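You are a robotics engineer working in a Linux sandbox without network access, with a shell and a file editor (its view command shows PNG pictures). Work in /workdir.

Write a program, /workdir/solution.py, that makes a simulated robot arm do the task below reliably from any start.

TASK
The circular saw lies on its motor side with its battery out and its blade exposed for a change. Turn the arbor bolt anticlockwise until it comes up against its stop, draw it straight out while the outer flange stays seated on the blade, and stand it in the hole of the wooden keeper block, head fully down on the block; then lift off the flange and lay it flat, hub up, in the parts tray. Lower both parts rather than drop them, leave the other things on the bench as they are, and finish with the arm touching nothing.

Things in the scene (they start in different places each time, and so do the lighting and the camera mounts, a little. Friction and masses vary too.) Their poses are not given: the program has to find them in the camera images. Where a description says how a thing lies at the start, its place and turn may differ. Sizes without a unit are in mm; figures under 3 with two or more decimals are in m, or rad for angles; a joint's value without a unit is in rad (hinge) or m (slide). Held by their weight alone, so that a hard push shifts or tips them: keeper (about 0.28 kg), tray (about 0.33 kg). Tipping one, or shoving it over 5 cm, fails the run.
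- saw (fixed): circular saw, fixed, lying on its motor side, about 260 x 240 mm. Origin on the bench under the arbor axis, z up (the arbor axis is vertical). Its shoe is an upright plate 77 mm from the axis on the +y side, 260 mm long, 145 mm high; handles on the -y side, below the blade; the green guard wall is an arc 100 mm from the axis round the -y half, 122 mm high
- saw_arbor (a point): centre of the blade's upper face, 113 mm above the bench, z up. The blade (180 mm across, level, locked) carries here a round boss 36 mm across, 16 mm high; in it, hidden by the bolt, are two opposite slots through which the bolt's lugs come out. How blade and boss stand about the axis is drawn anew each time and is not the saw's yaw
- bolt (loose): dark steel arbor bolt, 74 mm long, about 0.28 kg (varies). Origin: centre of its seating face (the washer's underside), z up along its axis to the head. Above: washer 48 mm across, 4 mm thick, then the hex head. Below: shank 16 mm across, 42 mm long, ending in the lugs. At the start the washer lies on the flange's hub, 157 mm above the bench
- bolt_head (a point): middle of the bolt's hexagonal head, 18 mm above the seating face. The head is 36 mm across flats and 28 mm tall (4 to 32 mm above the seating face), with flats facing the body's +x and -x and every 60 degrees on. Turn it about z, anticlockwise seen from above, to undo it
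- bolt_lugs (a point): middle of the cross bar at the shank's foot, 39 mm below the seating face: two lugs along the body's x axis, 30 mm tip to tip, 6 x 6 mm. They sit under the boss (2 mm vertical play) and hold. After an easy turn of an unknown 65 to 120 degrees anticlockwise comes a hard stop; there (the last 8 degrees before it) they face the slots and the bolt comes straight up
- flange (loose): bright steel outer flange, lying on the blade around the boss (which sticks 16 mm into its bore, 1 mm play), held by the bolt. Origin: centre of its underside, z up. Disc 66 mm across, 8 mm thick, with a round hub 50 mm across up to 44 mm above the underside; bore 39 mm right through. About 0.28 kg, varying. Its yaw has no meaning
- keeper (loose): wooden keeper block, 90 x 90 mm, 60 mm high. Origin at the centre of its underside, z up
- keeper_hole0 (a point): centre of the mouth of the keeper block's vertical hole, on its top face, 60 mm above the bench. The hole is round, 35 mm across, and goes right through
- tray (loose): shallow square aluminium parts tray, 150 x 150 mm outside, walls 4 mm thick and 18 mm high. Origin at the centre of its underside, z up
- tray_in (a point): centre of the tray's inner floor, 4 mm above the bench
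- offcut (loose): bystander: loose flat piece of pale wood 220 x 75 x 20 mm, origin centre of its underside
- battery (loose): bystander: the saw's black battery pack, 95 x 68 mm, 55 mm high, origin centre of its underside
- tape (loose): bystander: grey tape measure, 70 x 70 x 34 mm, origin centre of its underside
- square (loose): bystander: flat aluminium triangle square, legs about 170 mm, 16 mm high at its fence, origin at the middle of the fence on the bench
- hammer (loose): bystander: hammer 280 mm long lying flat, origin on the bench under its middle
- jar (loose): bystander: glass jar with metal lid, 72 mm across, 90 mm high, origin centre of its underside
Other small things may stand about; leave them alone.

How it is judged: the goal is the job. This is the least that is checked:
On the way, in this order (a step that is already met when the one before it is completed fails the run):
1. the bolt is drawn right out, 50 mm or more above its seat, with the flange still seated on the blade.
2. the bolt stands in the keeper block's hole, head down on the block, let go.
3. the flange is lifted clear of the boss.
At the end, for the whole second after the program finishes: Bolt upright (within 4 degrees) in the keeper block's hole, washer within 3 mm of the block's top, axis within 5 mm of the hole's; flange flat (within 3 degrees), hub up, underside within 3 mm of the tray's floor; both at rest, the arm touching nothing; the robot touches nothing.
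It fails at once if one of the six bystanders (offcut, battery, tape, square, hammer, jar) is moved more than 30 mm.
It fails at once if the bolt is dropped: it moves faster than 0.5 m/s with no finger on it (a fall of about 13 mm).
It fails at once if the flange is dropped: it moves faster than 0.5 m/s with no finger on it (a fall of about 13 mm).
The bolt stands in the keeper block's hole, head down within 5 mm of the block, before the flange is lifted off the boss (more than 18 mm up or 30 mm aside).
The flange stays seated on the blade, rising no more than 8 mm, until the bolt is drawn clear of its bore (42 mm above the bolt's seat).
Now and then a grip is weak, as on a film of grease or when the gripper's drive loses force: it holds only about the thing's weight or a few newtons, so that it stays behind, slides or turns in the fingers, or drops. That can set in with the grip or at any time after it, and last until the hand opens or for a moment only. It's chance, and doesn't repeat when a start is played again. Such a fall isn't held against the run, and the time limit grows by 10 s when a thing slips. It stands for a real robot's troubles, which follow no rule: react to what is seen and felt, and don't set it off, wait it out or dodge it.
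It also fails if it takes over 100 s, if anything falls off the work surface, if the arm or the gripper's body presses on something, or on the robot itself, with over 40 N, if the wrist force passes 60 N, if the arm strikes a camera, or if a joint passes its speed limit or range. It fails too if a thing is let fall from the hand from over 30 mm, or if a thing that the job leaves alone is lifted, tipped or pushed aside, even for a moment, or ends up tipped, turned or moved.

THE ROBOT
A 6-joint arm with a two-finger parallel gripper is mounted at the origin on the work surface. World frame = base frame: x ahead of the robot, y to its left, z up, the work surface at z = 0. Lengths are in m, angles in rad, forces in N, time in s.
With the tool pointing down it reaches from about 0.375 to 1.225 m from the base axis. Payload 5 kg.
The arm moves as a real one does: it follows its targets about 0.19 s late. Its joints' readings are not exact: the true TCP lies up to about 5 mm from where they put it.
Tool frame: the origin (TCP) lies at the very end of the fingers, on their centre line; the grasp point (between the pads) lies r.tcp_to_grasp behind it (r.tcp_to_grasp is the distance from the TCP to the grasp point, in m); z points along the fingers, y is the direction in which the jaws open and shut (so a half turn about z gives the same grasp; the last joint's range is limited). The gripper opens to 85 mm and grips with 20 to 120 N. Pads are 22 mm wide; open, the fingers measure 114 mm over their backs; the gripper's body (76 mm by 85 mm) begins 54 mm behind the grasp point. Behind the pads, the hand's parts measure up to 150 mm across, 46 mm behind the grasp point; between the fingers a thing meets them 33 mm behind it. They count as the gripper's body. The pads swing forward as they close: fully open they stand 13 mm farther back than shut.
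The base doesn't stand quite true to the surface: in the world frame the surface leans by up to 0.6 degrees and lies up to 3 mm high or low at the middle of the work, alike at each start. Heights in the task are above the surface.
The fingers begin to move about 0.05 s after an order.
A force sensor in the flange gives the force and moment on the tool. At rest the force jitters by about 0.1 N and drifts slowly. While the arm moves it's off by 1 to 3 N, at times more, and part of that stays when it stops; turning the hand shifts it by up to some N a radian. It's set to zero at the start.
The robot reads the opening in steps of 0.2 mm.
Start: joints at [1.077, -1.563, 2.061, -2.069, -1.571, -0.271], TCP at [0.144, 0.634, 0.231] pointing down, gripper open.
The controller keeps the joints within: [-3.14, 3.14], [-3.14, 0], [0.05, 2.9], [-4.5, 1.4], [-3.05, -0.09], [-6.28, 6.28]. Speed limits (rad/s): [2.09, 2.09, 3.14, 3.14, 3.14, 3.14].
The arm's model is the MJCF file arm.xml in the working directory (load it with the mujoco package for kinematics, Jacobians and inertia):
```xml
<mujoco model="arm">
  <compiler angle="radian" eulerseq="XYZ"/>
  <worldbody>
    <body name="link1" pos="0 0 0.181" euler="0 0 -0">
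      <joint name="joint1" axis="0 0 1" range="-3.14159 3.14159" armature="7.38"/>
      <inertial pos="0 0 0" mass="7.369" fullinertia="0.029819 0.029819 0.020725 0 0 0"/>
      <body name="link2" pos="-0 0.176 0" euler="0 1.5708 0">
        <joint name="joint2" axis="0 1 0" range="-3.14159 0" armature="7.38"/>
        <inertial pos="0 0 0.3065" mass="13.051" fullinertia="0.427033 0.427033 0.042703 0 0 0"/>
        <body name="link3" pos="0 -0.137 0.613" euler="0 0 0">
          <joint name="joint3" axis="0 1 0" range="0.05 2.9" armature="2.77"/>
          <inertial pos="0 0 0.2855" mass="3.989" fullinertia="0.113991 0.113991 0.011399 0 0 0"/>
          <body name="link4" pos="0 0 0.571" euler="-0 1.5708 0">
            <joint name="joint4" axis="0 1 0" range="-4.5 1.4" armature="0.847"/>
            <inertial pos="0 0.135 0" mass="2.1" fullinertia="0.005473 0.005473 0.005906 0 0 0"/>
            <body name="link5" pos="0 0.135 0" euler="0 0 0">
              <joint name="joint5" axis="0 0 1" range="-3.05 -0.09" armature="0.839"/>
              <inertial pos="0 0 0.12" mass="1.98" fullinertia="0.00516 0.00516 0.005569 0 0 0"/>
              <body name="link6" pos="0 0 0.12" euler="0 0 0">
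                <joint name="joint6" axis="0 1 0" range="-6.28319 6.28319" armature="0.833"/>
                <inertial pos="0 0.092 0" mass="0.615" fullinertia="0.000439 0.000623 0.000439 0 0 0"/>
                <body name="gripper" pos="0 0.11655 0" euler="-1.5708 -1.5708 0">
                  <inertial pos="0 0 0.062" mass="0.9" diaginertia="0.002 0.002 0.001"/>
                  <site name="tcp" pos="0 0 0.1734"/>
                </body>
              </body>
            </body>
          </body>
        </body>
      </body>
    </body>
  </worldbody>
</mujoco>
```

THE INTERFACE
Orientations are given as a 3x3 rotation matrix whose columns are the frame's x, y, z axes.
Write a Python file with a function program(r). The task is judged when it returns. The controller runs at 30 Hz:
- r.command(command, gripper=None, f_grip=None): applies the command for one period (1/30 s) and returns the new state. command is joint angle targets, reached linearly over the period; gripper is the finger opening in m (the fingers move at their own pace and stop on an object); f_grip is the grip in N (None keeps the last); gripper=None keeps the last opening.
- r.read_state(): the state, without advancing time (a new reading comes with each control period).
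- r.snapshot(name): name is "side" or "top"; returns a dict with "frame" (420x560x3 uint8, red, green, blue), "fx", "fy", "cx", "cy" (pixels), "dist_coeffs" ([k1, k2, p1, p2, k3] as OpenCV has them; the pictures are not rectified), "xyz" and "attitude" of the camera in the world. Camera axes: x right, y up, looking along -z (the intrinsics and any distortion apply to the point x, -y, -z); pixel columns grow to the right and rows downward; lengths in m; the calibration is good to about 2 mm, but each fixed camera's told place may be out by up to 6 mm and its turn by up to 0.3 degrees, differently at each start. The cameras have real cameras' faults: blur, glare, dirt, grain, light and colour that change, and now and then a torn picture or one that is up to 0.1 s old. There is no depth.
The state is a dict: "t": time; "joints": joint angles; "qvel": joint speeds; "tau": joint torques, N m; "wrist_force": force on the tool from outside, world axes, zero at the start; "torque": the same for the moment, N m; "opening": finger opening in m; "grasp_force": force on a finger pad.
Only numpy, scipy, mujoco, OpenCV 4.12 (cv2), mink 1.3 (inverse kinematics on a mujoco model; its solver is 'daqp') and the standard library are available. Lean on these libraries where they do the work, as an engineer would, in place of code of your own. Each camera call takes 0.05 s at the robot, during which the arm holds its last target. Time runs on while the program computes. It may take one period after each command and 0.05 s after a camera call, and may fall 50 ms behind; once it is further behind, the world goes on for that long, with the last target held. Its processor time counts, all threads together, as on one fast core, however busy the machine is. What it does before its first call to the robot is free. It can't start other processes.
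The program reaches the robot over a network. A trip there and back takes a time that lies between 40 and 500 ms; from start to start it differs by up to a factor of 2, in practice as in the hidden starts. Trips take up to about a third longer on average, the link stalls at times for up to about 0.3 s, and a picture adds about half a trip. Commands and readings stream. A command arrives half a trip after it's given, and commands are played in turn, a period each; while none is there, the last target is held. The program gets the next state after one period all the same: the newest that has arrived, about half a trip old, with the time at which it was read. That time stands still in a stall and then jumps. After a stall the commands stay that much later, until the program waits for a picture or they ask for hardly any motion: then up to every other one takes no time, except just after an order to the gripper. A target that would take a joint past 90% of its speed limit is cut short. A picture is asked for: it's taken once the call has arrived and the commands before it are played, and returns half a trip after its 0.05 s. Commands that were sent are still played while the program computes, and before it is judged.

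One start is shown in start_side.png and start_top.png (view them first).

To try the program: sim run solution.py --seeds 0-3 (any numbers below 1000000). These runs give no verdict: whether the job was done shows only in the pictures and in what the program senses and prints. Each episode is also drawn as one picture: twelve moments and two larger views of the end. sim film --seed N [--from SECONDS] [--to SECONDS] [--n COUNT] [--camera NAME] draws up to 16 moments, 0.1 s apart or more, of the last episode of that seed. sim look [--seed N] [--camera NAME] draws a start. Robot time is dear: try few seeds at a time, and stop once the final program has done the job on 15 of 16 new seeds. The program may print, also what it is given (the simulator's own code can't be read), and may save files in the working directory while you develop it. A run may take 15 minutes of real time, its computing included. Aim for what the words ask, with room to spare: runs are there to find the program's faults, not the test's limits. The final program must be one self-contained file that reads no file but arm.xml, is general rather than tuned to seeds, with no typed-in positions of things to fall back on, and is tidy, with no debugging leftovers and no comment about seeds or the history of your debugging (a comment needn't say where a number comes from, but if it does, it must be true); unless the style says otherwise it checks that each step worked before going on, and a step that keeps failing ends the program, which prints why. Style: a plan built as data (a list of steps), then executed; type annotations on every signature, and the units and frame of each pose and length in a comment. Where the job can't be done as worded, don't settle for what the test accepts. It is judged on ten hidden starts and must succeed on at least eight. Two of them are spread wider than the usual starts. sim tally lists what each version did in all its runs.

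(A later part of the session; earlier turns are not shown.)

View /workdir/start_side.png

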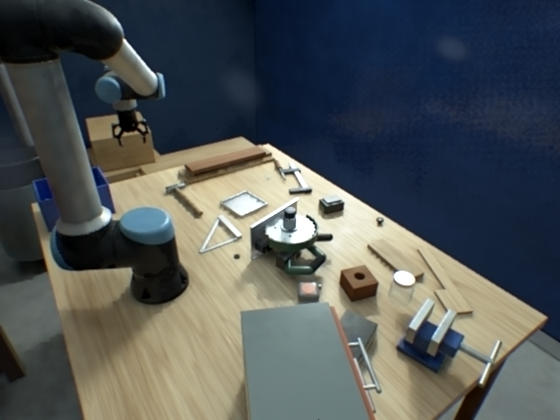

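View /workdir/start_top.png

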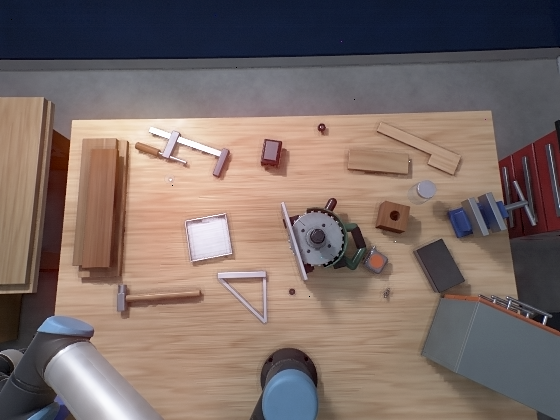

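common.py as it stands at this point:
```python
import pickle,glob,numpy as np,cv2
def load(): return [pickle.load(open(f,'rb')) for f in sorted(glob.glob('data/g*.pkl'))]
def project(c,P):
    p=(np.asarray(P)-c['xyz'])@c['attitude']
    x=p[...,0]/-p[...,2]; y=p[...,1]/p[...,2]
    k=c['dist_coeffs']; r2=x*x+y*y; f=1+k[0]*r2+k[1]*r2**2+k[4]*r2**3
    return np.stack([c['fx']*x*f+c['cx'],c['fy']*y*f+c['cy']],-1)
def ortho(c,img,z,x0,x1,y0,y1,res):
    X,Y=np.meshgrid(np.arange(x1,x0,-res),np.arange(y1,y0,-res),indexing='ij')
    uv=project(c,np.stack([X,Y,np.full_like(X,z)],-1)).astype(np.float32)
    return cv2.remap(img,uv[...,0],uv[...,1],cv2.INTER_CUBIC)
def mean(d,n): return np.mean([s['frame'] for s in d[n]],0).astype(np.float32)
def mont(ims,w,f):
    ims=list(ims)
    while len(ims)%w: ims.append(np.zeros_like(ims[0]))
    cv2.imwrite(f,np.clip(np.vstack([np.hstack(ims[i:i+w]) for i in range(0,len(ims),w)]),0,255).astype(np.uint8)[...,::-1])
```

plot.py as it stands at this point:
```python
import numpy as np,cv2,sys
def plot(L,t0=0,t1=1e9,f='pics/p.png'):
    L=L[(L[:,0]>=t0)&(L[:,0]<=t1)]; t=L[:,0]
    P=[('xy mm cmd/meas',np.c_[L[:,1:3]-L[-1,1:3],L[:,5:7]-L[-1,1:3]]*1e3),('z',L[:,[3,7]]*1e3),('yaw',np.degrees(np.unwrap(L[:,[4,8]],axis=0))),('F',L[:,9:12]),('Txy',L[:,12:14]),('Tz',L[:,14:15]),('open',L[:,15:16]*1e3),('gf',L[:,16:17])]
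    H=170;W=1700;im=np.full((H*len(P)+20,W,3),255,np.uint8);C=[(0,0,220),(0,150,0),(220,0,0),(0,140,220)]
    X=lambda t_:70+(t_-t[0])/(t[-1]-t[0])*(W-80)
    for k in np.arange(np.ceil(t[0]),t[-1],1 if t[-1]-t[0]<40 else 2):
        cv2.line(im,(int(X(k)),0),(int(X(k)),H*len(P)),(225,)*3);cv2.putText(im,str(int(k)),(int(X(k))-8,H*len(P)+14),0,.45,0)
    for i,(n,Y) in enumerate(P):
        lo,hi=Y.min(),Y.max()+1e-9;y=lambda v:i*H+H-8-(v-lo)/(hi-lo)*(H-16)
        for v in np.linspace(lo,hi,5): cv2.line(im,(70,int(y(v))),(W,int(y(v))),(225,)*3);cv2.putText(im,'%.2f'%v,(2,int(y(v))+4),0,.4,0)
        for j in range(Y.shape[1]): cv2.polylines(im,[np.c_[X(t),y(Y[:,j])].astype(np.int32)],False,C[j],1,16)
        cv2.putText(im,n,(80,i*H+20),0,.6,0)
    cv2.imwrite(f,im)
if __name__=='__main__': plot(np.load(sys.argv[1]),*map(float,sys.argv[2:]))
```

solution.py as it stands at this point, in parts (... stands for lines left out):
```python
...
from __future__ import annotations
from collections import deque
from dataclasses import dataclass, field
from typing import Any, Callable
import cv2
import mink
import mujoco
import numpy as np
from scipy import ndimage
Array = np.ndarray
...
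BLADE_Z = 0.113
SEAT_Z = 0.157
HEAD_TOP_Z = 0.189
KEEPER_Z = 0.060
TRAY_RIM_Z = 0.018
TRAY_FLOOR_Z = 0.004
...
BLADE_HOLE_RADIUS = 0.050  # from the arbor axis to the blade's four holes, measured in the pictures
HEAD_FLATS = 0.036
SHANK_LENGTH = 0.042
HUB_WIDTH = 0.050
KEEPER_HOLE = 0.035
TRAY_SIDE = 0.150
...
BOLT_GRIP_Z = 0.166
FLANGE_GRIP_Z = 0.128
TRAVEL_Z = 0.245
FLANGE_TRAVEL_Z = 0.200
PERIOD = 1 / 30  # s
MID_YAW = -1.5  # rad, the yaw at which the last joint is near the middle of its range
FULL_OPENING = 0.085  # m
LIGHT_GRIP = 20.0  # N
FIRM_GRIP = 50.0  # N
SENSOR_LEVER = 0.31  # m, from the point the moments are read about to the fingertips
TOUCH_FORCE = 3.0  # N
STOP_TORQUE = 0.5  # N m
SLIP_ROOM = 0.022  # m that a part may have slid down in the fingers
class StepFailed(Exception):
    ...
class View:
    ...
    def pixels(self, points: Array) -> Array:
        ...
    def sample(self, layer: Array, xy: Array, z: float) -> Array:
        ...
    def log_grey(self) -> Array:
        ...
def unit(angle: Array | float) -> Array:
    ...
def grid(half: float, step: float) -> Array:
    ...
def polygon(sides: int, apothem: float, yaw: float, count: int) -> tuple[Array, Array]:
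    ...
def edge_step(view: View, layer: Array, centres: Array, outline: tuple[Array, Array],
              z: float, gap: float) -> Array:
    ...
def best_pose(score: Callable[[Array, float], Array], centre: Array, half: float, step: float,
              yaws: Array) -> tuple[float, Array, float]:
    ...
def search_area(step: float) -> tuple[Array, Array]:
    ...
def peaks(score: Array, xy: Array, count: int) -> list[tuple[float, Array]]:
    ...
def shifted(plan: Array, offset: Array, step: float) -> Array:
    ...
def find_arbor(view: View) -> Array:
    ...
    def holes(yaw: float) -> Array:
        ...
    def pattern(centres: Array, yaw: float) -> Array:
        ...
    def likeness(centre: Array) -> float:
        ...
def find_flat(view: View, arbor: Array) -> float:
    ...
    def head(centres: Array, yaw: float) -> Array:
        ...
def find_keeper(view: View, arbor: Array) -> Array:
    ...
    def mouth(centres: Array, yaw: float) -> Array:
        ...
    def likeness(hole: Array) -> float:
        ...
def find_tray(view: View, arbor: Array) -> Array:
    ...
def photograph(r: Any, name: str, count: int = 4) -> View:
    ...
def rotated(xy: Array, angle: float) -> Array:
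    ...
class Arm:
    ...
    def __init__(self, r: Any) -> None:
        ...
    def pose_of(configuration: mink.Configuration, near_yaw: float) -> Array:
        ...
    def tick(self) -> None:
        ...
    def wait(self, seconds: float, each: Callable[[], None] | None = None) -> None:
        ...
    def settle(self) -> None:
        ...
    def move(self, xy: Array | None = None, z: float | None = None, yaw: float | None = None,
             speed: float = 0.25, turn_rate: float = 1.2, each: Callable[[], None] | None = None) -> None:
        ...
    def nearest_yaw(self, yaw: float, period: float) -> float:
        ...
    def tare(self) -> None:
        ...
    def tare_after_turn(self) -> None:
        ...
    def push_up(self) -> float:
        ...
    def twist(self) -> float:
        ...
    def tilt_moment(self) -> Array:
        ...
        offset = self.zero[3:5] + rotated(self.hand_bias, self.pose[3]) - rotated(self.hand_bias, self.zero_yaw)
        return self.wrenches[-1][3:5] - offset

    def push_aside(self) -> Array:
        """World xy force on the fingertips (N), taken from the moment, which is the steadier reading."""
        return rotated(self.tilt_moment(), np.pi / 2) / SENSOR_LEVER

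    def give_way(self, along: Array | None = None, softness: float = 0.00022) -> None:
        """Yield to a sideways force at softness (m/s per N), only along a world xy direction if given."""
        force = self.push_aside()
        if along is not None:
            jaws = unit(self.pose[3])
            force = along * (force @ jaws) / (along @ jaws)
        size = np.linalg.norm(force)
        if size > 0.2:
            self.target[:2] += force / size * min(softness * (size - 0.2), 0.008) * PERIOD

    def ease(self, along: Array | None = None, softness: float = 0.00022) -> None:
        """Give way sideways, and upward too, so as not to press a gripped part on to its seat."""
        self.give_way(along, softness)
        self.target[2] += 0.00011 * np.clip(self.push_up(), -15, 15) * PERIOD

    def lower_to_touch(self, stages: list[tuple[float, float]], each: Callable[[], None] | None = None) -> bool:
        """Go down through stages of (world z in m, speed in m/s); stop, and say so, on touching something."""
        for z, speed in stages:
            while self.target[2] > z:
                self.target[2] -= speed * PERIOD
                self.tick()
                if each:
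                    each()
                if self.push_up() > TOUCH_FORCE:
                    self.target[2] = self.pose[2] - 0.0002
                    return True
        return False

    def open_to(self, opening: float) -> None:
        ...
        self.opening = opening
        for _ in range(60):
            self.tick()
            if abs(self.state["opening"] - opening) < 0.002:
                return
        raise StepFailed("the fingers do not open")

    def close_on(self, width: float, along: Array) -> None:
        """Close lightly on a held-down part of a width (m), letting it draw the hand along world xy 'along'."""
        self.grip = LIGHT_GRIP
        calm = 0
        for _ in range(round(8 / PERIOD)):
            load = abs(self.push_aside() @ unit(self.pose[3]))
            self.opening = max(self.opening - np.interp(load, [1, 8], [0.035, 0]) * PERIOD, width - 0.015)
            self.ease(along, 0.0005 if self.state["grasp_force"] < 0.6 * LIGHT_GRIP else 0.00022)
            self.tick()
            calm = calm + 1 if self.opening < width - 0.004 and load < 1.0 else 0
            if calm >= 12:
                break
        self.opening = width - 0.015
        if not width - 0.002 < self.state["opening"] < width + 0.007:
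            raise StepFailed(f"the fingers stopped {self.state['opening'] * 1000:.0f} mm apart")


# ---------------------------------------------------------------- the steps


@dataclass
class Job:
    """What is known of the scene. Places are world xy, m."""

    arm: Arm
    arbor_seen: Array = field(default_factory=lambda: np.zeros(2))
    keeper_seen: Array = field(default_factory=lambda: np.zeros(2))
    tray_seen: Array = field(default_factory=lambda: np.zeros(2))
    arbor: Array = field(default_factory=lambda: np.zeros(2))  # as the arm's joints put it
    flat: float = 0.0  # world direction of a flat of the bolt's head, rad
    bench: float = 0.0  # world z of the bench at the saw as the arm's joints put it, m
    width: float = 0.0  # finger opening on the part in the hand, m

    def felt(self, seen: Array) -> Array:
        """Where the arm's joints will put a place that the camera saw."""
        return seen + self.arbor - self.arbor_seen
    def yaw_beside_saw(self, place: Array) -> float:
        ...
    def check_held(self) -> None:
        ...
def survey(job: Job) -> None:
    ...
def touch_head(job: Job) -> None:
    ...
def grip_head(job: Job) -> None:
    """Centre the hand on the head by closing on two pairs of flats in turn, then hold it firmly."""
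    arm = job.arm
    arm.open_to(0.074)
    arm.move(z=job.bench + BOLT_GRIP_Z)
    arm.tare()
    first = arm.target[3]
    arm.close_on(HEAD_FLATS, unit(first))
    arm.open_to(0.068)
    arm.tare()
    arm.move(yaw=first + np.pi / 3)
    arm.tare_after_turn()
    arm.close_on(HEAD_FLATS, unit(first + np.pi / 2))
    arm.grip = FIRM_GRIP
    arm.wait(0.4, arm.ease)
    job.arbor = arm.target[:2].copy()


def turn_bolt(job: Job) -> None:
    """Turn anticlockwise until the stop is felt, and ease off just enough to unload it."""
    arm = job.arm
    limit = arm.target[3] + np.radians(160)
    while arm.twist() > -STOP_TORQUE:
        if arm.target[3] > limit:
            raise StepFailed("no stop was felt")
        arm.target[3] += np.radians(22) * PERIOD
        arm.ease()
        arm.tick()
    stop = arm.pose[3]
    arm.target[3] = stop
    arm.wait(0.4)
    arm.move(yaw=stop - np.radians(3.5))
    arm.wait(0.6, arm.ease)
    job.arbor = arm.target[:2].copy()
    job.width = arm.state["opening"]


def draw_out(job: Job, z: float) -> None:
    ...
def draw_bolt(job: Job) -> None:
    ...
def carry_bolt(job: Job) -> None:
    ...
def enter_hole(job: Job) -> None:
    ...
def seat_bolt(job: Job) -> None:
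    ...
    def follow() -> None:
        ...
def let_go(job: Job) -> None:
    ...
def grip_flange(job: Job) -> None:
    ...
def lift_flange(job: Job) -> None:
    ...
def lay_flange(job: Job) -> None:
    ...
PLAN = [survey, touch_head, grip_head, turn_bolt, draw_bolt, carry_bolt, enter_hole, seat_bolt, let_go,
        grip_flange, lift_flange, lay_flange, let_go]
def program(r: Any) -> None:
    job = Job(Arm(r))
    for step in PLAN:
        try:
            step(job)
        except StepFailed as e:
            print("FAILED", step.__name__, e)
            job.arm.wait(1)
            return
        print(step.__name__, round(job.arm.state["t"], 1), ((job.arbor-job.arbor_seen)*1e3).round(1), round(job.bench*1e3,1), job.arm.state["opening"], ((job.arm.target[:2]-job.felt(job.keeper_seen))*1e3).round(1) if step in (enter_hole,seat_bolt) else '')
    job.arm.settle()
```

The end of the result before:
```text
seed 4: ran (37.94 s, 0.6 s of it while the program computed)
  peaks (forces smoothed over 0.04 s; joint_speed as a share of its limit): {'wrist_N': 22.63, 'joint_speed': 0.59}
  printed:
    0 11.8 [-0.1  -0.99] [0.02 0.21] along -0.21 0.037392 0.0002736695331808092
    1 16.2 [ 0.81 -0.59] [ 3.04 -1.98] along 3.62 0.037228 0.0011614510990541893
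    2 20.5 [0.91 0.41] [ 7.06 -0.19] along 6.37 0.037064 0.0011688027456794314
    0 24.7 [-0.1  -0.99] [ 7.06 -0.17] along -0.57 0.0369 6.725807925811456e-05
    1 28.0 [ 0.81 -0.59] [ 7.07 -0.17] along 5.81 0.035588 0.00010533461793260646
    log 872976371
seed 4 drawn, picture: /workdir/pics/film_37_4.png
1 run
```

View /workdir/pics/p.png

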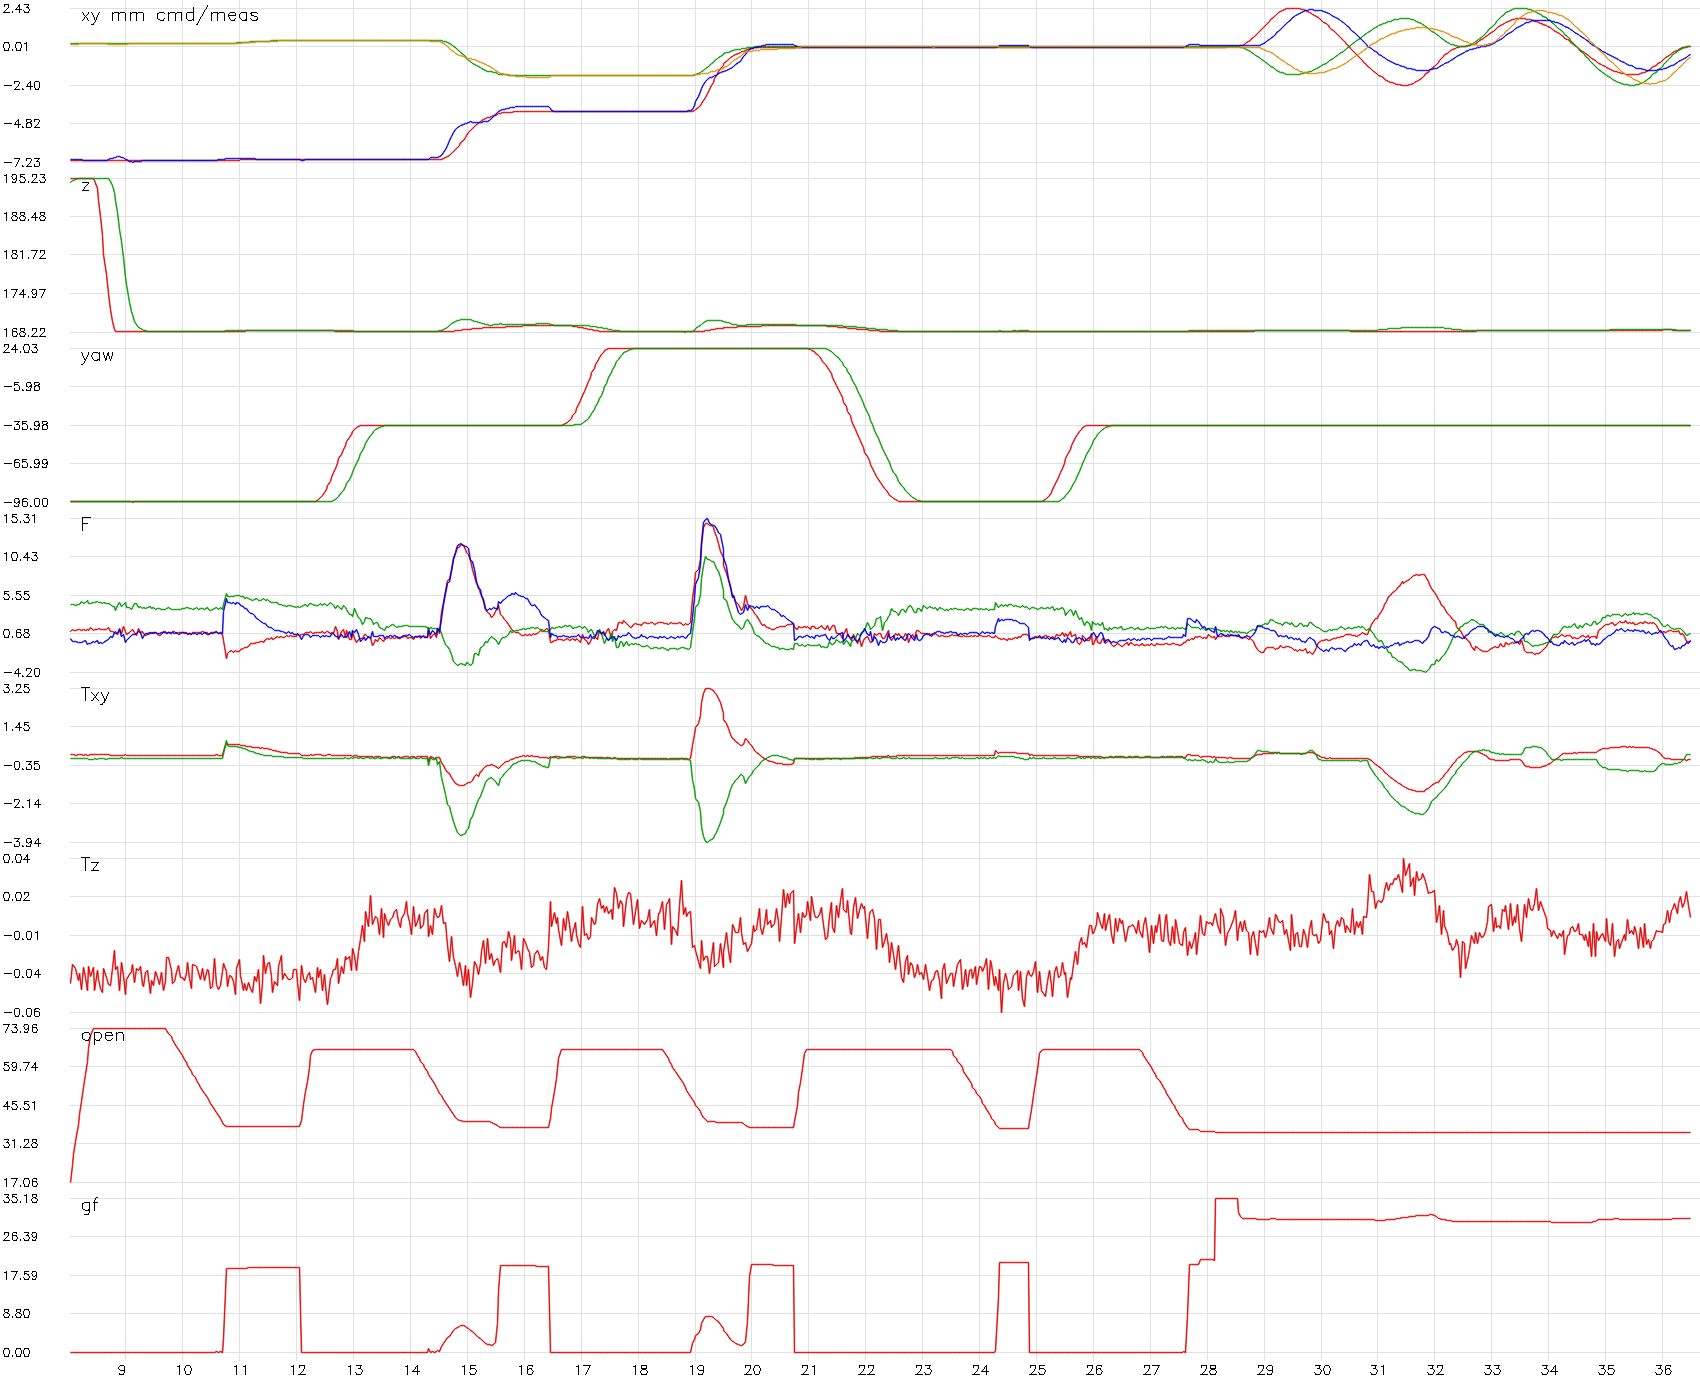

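```bash
cd /workdir; python - <<'E'
s=open('solution.py').read()
a=s.index('    def close_on'); b=s.index('# ---------------------------------------------------------------- the steps')
s=s[:a]+'''    def close_on(self, width: float, along: Array) -> None:
        """Close lightly on a part of a width (m), and centre on it by moving along a world xy direction.

        The parts have play and shift at a touch, so their middle is taken from the opening at which
        the first pad meets them.
        """
        self.grip = LIGHT_GRIP
        jaws = unit(self.target[3])
        start = self.target[:2].copy()
        along = along / (along @ jaws)
        shift = 0.0
        while self.opening > width - 0.015 and self.state["grasp_force"] < 0.5 * LIGHT_GRIP:
            self.opening -= 0.03 * PERIOD
            self.tick()
            push = self.push_aside() @ jaws
            if abs(push) > 0.5:
                shift = np.sign(push) * max(self.state["opening"] - width, 0.0) / 2
                self.opening = max(self.state["opening"] - 0.002, self.opening)
                self.move(start + shift * along)
                break
        while self.opening > width - 0.015:
            self.opening -= 0.04 * PERIOD
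            self.ease()
            self.tick()
        self.wait(0.3, self.ease)
        print("close", round(shift*1e3,1), self.state["opening"], ((self.target[:2]-start-shift*along)*1e3).round(1), round(self.state["grasp_force"],1))
        if not width - 0.003 < self.state["opening"] < width + 0.007:
            raise StepFailed(f"the fingers stopped {self.state['opening'] * 1000:.0f} mm apart")


'''+s[b:]
a=s.index('    def give_way'); b=s.index('    def lower_to_touch')
s=s[:a]+'''    def give_way(self) -> None:
        """Yield to a sideways force for one period."""
        force = self.push_aside()
        size = np.linalg.norm(force)
        if size > 0.3:
            self.target[:2] += force / size * min(0.00022 * (size - 0.3), 0.005) * PERIOD

    def ease(self) -> None:
        """Yield sideways and upward for one period, so as not to press a gripped part on to its seat."""
        self.give_way()
        self.target[2] += 0.00011 * np.clip(self.push_up(), -15, 15) * PERIOD

'''+s[b:]
s=s.replace("""    arm.open_to(0.068)
    arm.tare()
    arm.move(yaw=first + np.pi / 3)""","""    arm.open_to(0.072)
    arm.move(z=job.bench + BOLT_GRIP_Z, yaw=first + np.pi / 3)""")
s=s.replace("""    arm.wait(0.6, arm.ease)
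    job.arbor = arm.target[:2].copy()
""","""    arm.wait(0.6, arm.ease)
    print("turned", np.degrees(stop-limit)+160, ((arm.target[:2]-job.arbor)*1e3).round(1))
""")
s=s.replace('''            job.arm.wait(1)
''','''            job.arm.wait(.5)
            job.arm.move(z=.25); job.arm.move(np.array([.15,.63])); job.arm.settle(); photograph(r,"top"); photograph(r,"side")
''')
open('solution.py','w').write(s)
E
cat solution.py wrap.py > e.py; sim run e.py --seeds 4,1,7-12 >o.txt || cat o.txt; grep -v -E 'drawn|survey|let_go|carry|lift_|draw_|touch_h' o.txt
```

```text
seed 4: ran (58.38 s, 0.57 s of it while the program computed)
  peaks (forces smoothed over 0.04 s; joint_speed as a share of its limit): {'wrist_N': 38.69, 'joint_speed': 0.58}
  printed:
    close -2.8 0.037392 [-0.  -0.1] 19.3
    close 10.3 0.038048 [-0.7  0.1] 20.1
    grip_head 16.2 [11.4  1.6] 2.2 0.037064 
    turned 94.50170439451038 [-2.1 -0.7]
    turn_bolt 22.1 [11.4  1.6] 2.2 0.037064 
    rim 0.0014958708179980407
    enter_hole 33.5 [11.4  1.6] 2.2 0.037064 [-0.7 -0.7]
    seated 0.0012175492344725092
    seat_bolt 39.9 [11.4  1.6] 2.2 0.037064 [-0.8 -0.9]
    close -1.6 0.05002 [-0.8 -0.1] 20.5
    grip_flange 46.0 [11.4  1.6] 2.2 0.0492 
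    laid 0.004434575452243086
    lay_flange 54.8 [11.4  1.6] 2.2 0.047888 
    log 886763423
seed 1: ran (56.69 s, 0.57 s of it while the program computed)
  peaks (forces smoothed over 0.04 s; joint_speed as a share of its limit): {'wrist_N': 20.94, 'joint_speed': 0.67}
  printed:
    close 8.6 0.035588 [-0.  0.] 20.1
    close 6.6 0.035588 [-0. -0.] 20.3
    grip_head 15.3 [ 8.  -8.2] 3.6 0.035096 
    turned 92.47495018260989 [ 0.  -0.7]
    turn_bolt 21.0 [ 8.  -8.2] 3.6 0.035096 
    rim -0.0015887073323144485
    enter_hole 31.3 [ 8.  -8.2] 3.6 0.035096 [ 0.1 -0.1]
    seated -0.0009147073125146399
    seat_bolt 38.2 [ 8.  -8.2] 3.6 0.035096 [ 0.1 -0.3]
    close -0.6 0.050184 [ 0. -0.] 20.5
    grip_flange 44.0 [ 8.  -8.2] 3.6 0.0492 
    laid -0.00022339098635439092
    lay_flange 53.2 [ 8.  -8.2] 3.6 0.0492 
    log 886524546
seed 7: ran (56.57 s, 0.62 s of it while the program computed)
  peaks (forces smoothed over 0.04 s; joint_speed as a share of its limit): {'wrist_N': 20.09, 'joint_speed': 0.68}
  printed:
    close -2.6 0.04018 [ 0.3 -0.8] 20.3
    close 7.8 0.04018 [-0.7 -0.1] 20.2
    grip_head 15.4 [6.6 5.3] 2.4 0.039032 
    turned 119.98883927243432 [-2.7 -2.7]
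    turn_bolt 22.4 [6.6 5.3] 2.4 0.035752 
    enter_hole 32.0 [6.6 5.3] 2.4 0.035752 [0. 0.]
    seated 0.0015354150537701394
    seat_bolt 38.4 [6.6 5.3] 2.4 0.035752 [-0. -0.]
    close -0.6 0.05002 [ 0. -0.] 20.5
    grip_flange 44.4 [6.6 5.3] 2.4 0.05002 
    laid 0.0011728764047789636
    lay_flange 53.1 [6.6 5.3] 2.4 0.049036 
    log 886643789
seed 8: ran (56.22 s, 0.56 s of it while the program computed)
  peaks (forces smoothed over 0.04 s; joint_speed as a share of its limit): {'wrist_N': 32.93, 'joint_speed': 0.58}
  printed:
    close -3.8 0.040344 [ 0.  -0.2] 20.1
    close 5.6 0.040344 [-0.2 -0.1] 20.0
    grip_head 15.6 [4.8 5.3] 3.7 0.039196 
    turned 95.2381413790446 [-2.4 -1.5]
    turn_bolt 21.5 [4.8 5.3] 3.7 0.039032 
    enter_hole 31.2 [4.8 5.3] 3.7 0.039032 [0. 0.]
    seated -0.0002526082879475977
    seat_bolt 38.0 [4.8 5.3] 3.7 0.039032 [-0. -0.]
    close -2.7 0.050184 [-0.  0.] 20.5
    grip_flange 44.0 [4.8 5.3] 3.7 0.0492 
    laid 6.715034938846454e-05
    lay_flange 52.7 [4.8 5.3] 3.7 0.0492 
    log 886243419
seed 9: ran (54.55 s, 0.62 s of it while the program computed)
  peaks (forces smoothed over 0.04 s; joint_speed as a share of its limit): {'wrist_N': 41.57, 'joint_speed': 0.58}
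  printed:
    close 3.6 0.04018 [-0.6  0.7] 20.0
    close -5.0 0.040016 [0.4 0.3] 20.0
    grip_head 15.3 [-4.3 -4. ] 2.9 0.038868 
    turned 80.03514903963318 [1.4 1.4]
    turn_bolt 20.5 [-4.3 -4. ] 2.9 0.038868 
    enter_hole 29.9 [-4.3 -4. ] 2.9 0.038868 [-0. -0.]
    seated 0.00016819897222689062
    seat_bolt 36.5 [-4.3 -4. ] 2.9 0.038868 [-0. -0.]
    close 1.1 0.049528 [0.  0.1] 20.3
    grip_flange 42.6 [-4.3 -4. ] 2.9 0.048708 
    laid 0.0011828358776351383
    lay_flange 51.0 [-4.3 -4. ] 2.9 0.048708 
    log 892169385
seed 10: ran (54.21 s, 0.6 s of it while the program computed)
  peaks (forces smoothed over 0.04 s; joint_speed as a share of its limit): {'wrist_N': 29.17, 'joint_speed': 0.58}
  printed:
    close -0.6 0.035588 [-0. -0.] 22.0
    close 1.6 0.035588 [-0. -0.] 20.6
    grip_head 15.9 [1.6 1. ] 2.0 0.034932 
    turned 66.08530635158397 [ 2.3 -0.7]
    turn_bolt 20.4 [1.6 1. ] 2.0 0.034932 
    enter_hole 29.7 [1.6 1. ] 2.0 0.034932 [0. 0.]
    seated 0.0012844248854367302
    seat_bolt 36.4 [1.6 1. ] 2.0 0.034932 [0. 0.]
    close -0.6 0.05002 [ 0. -0.] 20.5
    grip_flange 42.2 [1.6 1. ] 2.0 0.049036 
    laid 0.0022250982350088405
    lay_flange 50.7 [1.6 1. ] 2.0 0.049036 
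    log 892581010
seed 11: ran (53.73 s, 0.55 s of it while the program computed)
  peaks (forces smoothed over 0.04 s; joint_speed as a share of its limit): {'wrist_N': 15.43, 'joint_speed': 0.61}
  printed:
    close -0.0 0.035588 [-0.1  0. ] 19.8
    close 6.6 0.035588 [-0.  0.] 20.3
    grip_head 15.1 [ 7.4 -0.9] 3.2 0.035096 
    turned 75.64095650254559 [ 3. -0.]
    turn_bolt 20.0 [ 7.4 -0.9] 3.2 0.035096 
    enter_hole 29.3 [ 7.4 -0.9] 3.2 0.035096 [0. 0.]
    seated -0.0003978730758099347
    seat_bolt 36.0 [ 7.4 -0.9] 3.2 0.035096 [0.1 0. ]
    close 1.2 0.049364 [ 0.1 -0. ] 20.3
    grip_flange 41.6 [ 7.4 -0.9] 3.2 0.048544000000000004 
    laid 0.00018903501363830288
    lay_flange 50.3 [ 7.4 -0.9] 3.2 0.048544000000000004 
    log 892340570
seed 12: ran (55.55 s, 0.62 s of it while the program computed)
  peaks (forces smoothed over 0.04 s; joint_speed as a share of its limit): {'wrist_N': 21.09, 'joint_speed': 0.58}
  printed:
    close 0.7 0.03608 [0.  0.1] 19.9
    close 1.4 0.035588 [-0.  0.] 20.8
    grip_head 15.7 [ 1.3 -1.1] 2.5 0.035096 
    turned 91.40021014452618 [ 2.  -0.3]
    turn_bolt 21.3 [ 1.3 -1.1] 2.5 0.034932 
    enter_hole 30.4 [ 1.3 -1.1] 2.5 0.034932 [ 0. -0.]
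    seated 0.0006057250658464131
    seat_bolt 37.2 [ 1.3 -1.1] 2.5 0.034932 [ 0. -0.]
    close 0.3 0.04838 [-0.1  0. ] 25.7
    grip_flange 42.9 [ 1.3 -1.1] 2.5 0.047888 
    laid -0.0004716280358652153
    lay_flange 52.0 [ 1.3 -1.1] 2.5 0.047888 
    log 893075454
8 run
```

```bash
cd /workdir; cat > hexfit.py <<'E'
import pickle,numpy as np,cv2
from solution import *
from common import mont
def find_flat2(view,arbor,dbg=None):
    step=.0005; off=grid(.032,step)
    plan=view.sample(view.image.mean(-1),arbor+off,HEAD_TOP_Z)
    cam=view.camera['xyz']; lean=(arbor-cam[:2])/(cam[2]-HEAD_TOP_Z); out=lean/np.linalg.norm(lean)
    washer=np.linalg.norm(off+lean*.028,axis=-1)<.024*.975
    r=np.linalg.norm(off,axis=-1)
    zone=(r>.013)&(r<.026)&(off@out>.004)
    lo,hi=np.percentile(plan[zone],[20,75]); obs=np.clip(plan,lo,hi)
    best=[]
    for yaw in np.radians(np.arange(0,60,2)):
        n=unit(yaw+np.arange(6)*np.pi/3)
        m=washer|((off@n.T).max(-1)<.018)
        m=cv2.GaussianBlur(1-m.astype(np.float32),None,SIG/step)
        best.append(max((np.corrcoef(np.roll(m,(i,j),(0,1))[zone],obs[zone])[0,1],yaw) for i in (-1,0,1) for j in (-1,0,1)))
    return max(best)[1],max(best)[0],min(best)[0]
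SIG=.0015
if __name__=='__main__':
  import re
  ims=[]
  for blk in open('o.txt').read().split('seed ')[1:]:
    m=re.search(r'log (\d+)',blk)
    if not m: continue
    S=pickle.load(open(f'data/S{m[1]}.pkl','rb')); L=np.load(f'data/L{m[1]}.npy')
    v=View(np.median([s['frame'] for _,s in S[:4]],0).astype(np.float32),S[0][1]); a=find_arbor(v)
    w=float(re.search(r'close \S+ (\S+)',blk)[1])+.0004
    f=find_flat(v,a); f2,hi,lo=find_flat2(v,a); d=(np.degrees(f2-f)+30)%60-30
    F=np.linalg.norm(L[:,9:12],axis=1)
    print(blk[:3],'true|d|',round(30-np.degrees(np.arccos(min(w/.04157,1))),1),'new-old',round(d,1),round(hi,3),round(lo,3),'peak',F.max().round(),L[F.argmax(),0].round(1))
E
python hexfit.py; python plot.py data/L892169385.npy 6 25
```

View /workdir/pics/p.png

```text
4:  true|d| 5.4 new-old -12.0 0.885 0.806 peak 43.0 44.9
1:  true|d| -0.0 new-old -5.0 0.829 0.811 peak 24.0 53.1
7:  true|d| 17.5 new-old 24.5 0.913 0.832 peak 22.0 53.0
8:  true|d| 18.6 new-old 2.0 0.896 0.895 peak 39.0 42.9
9:  true|d| 17.5 new-old -25.5 0.925 0.889 peak 47.0 14.0
10: true|d| -0.0 new-old -7.0 0.924 0.859 peak 33.0 50.6
11: true|d| -0.0 new-old 1.0 0.877 0.814 peak 24.0 41.4
12: true|d| 1.3 new-old -6.5 0.846 0.82 peak 24.0 37.2
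```

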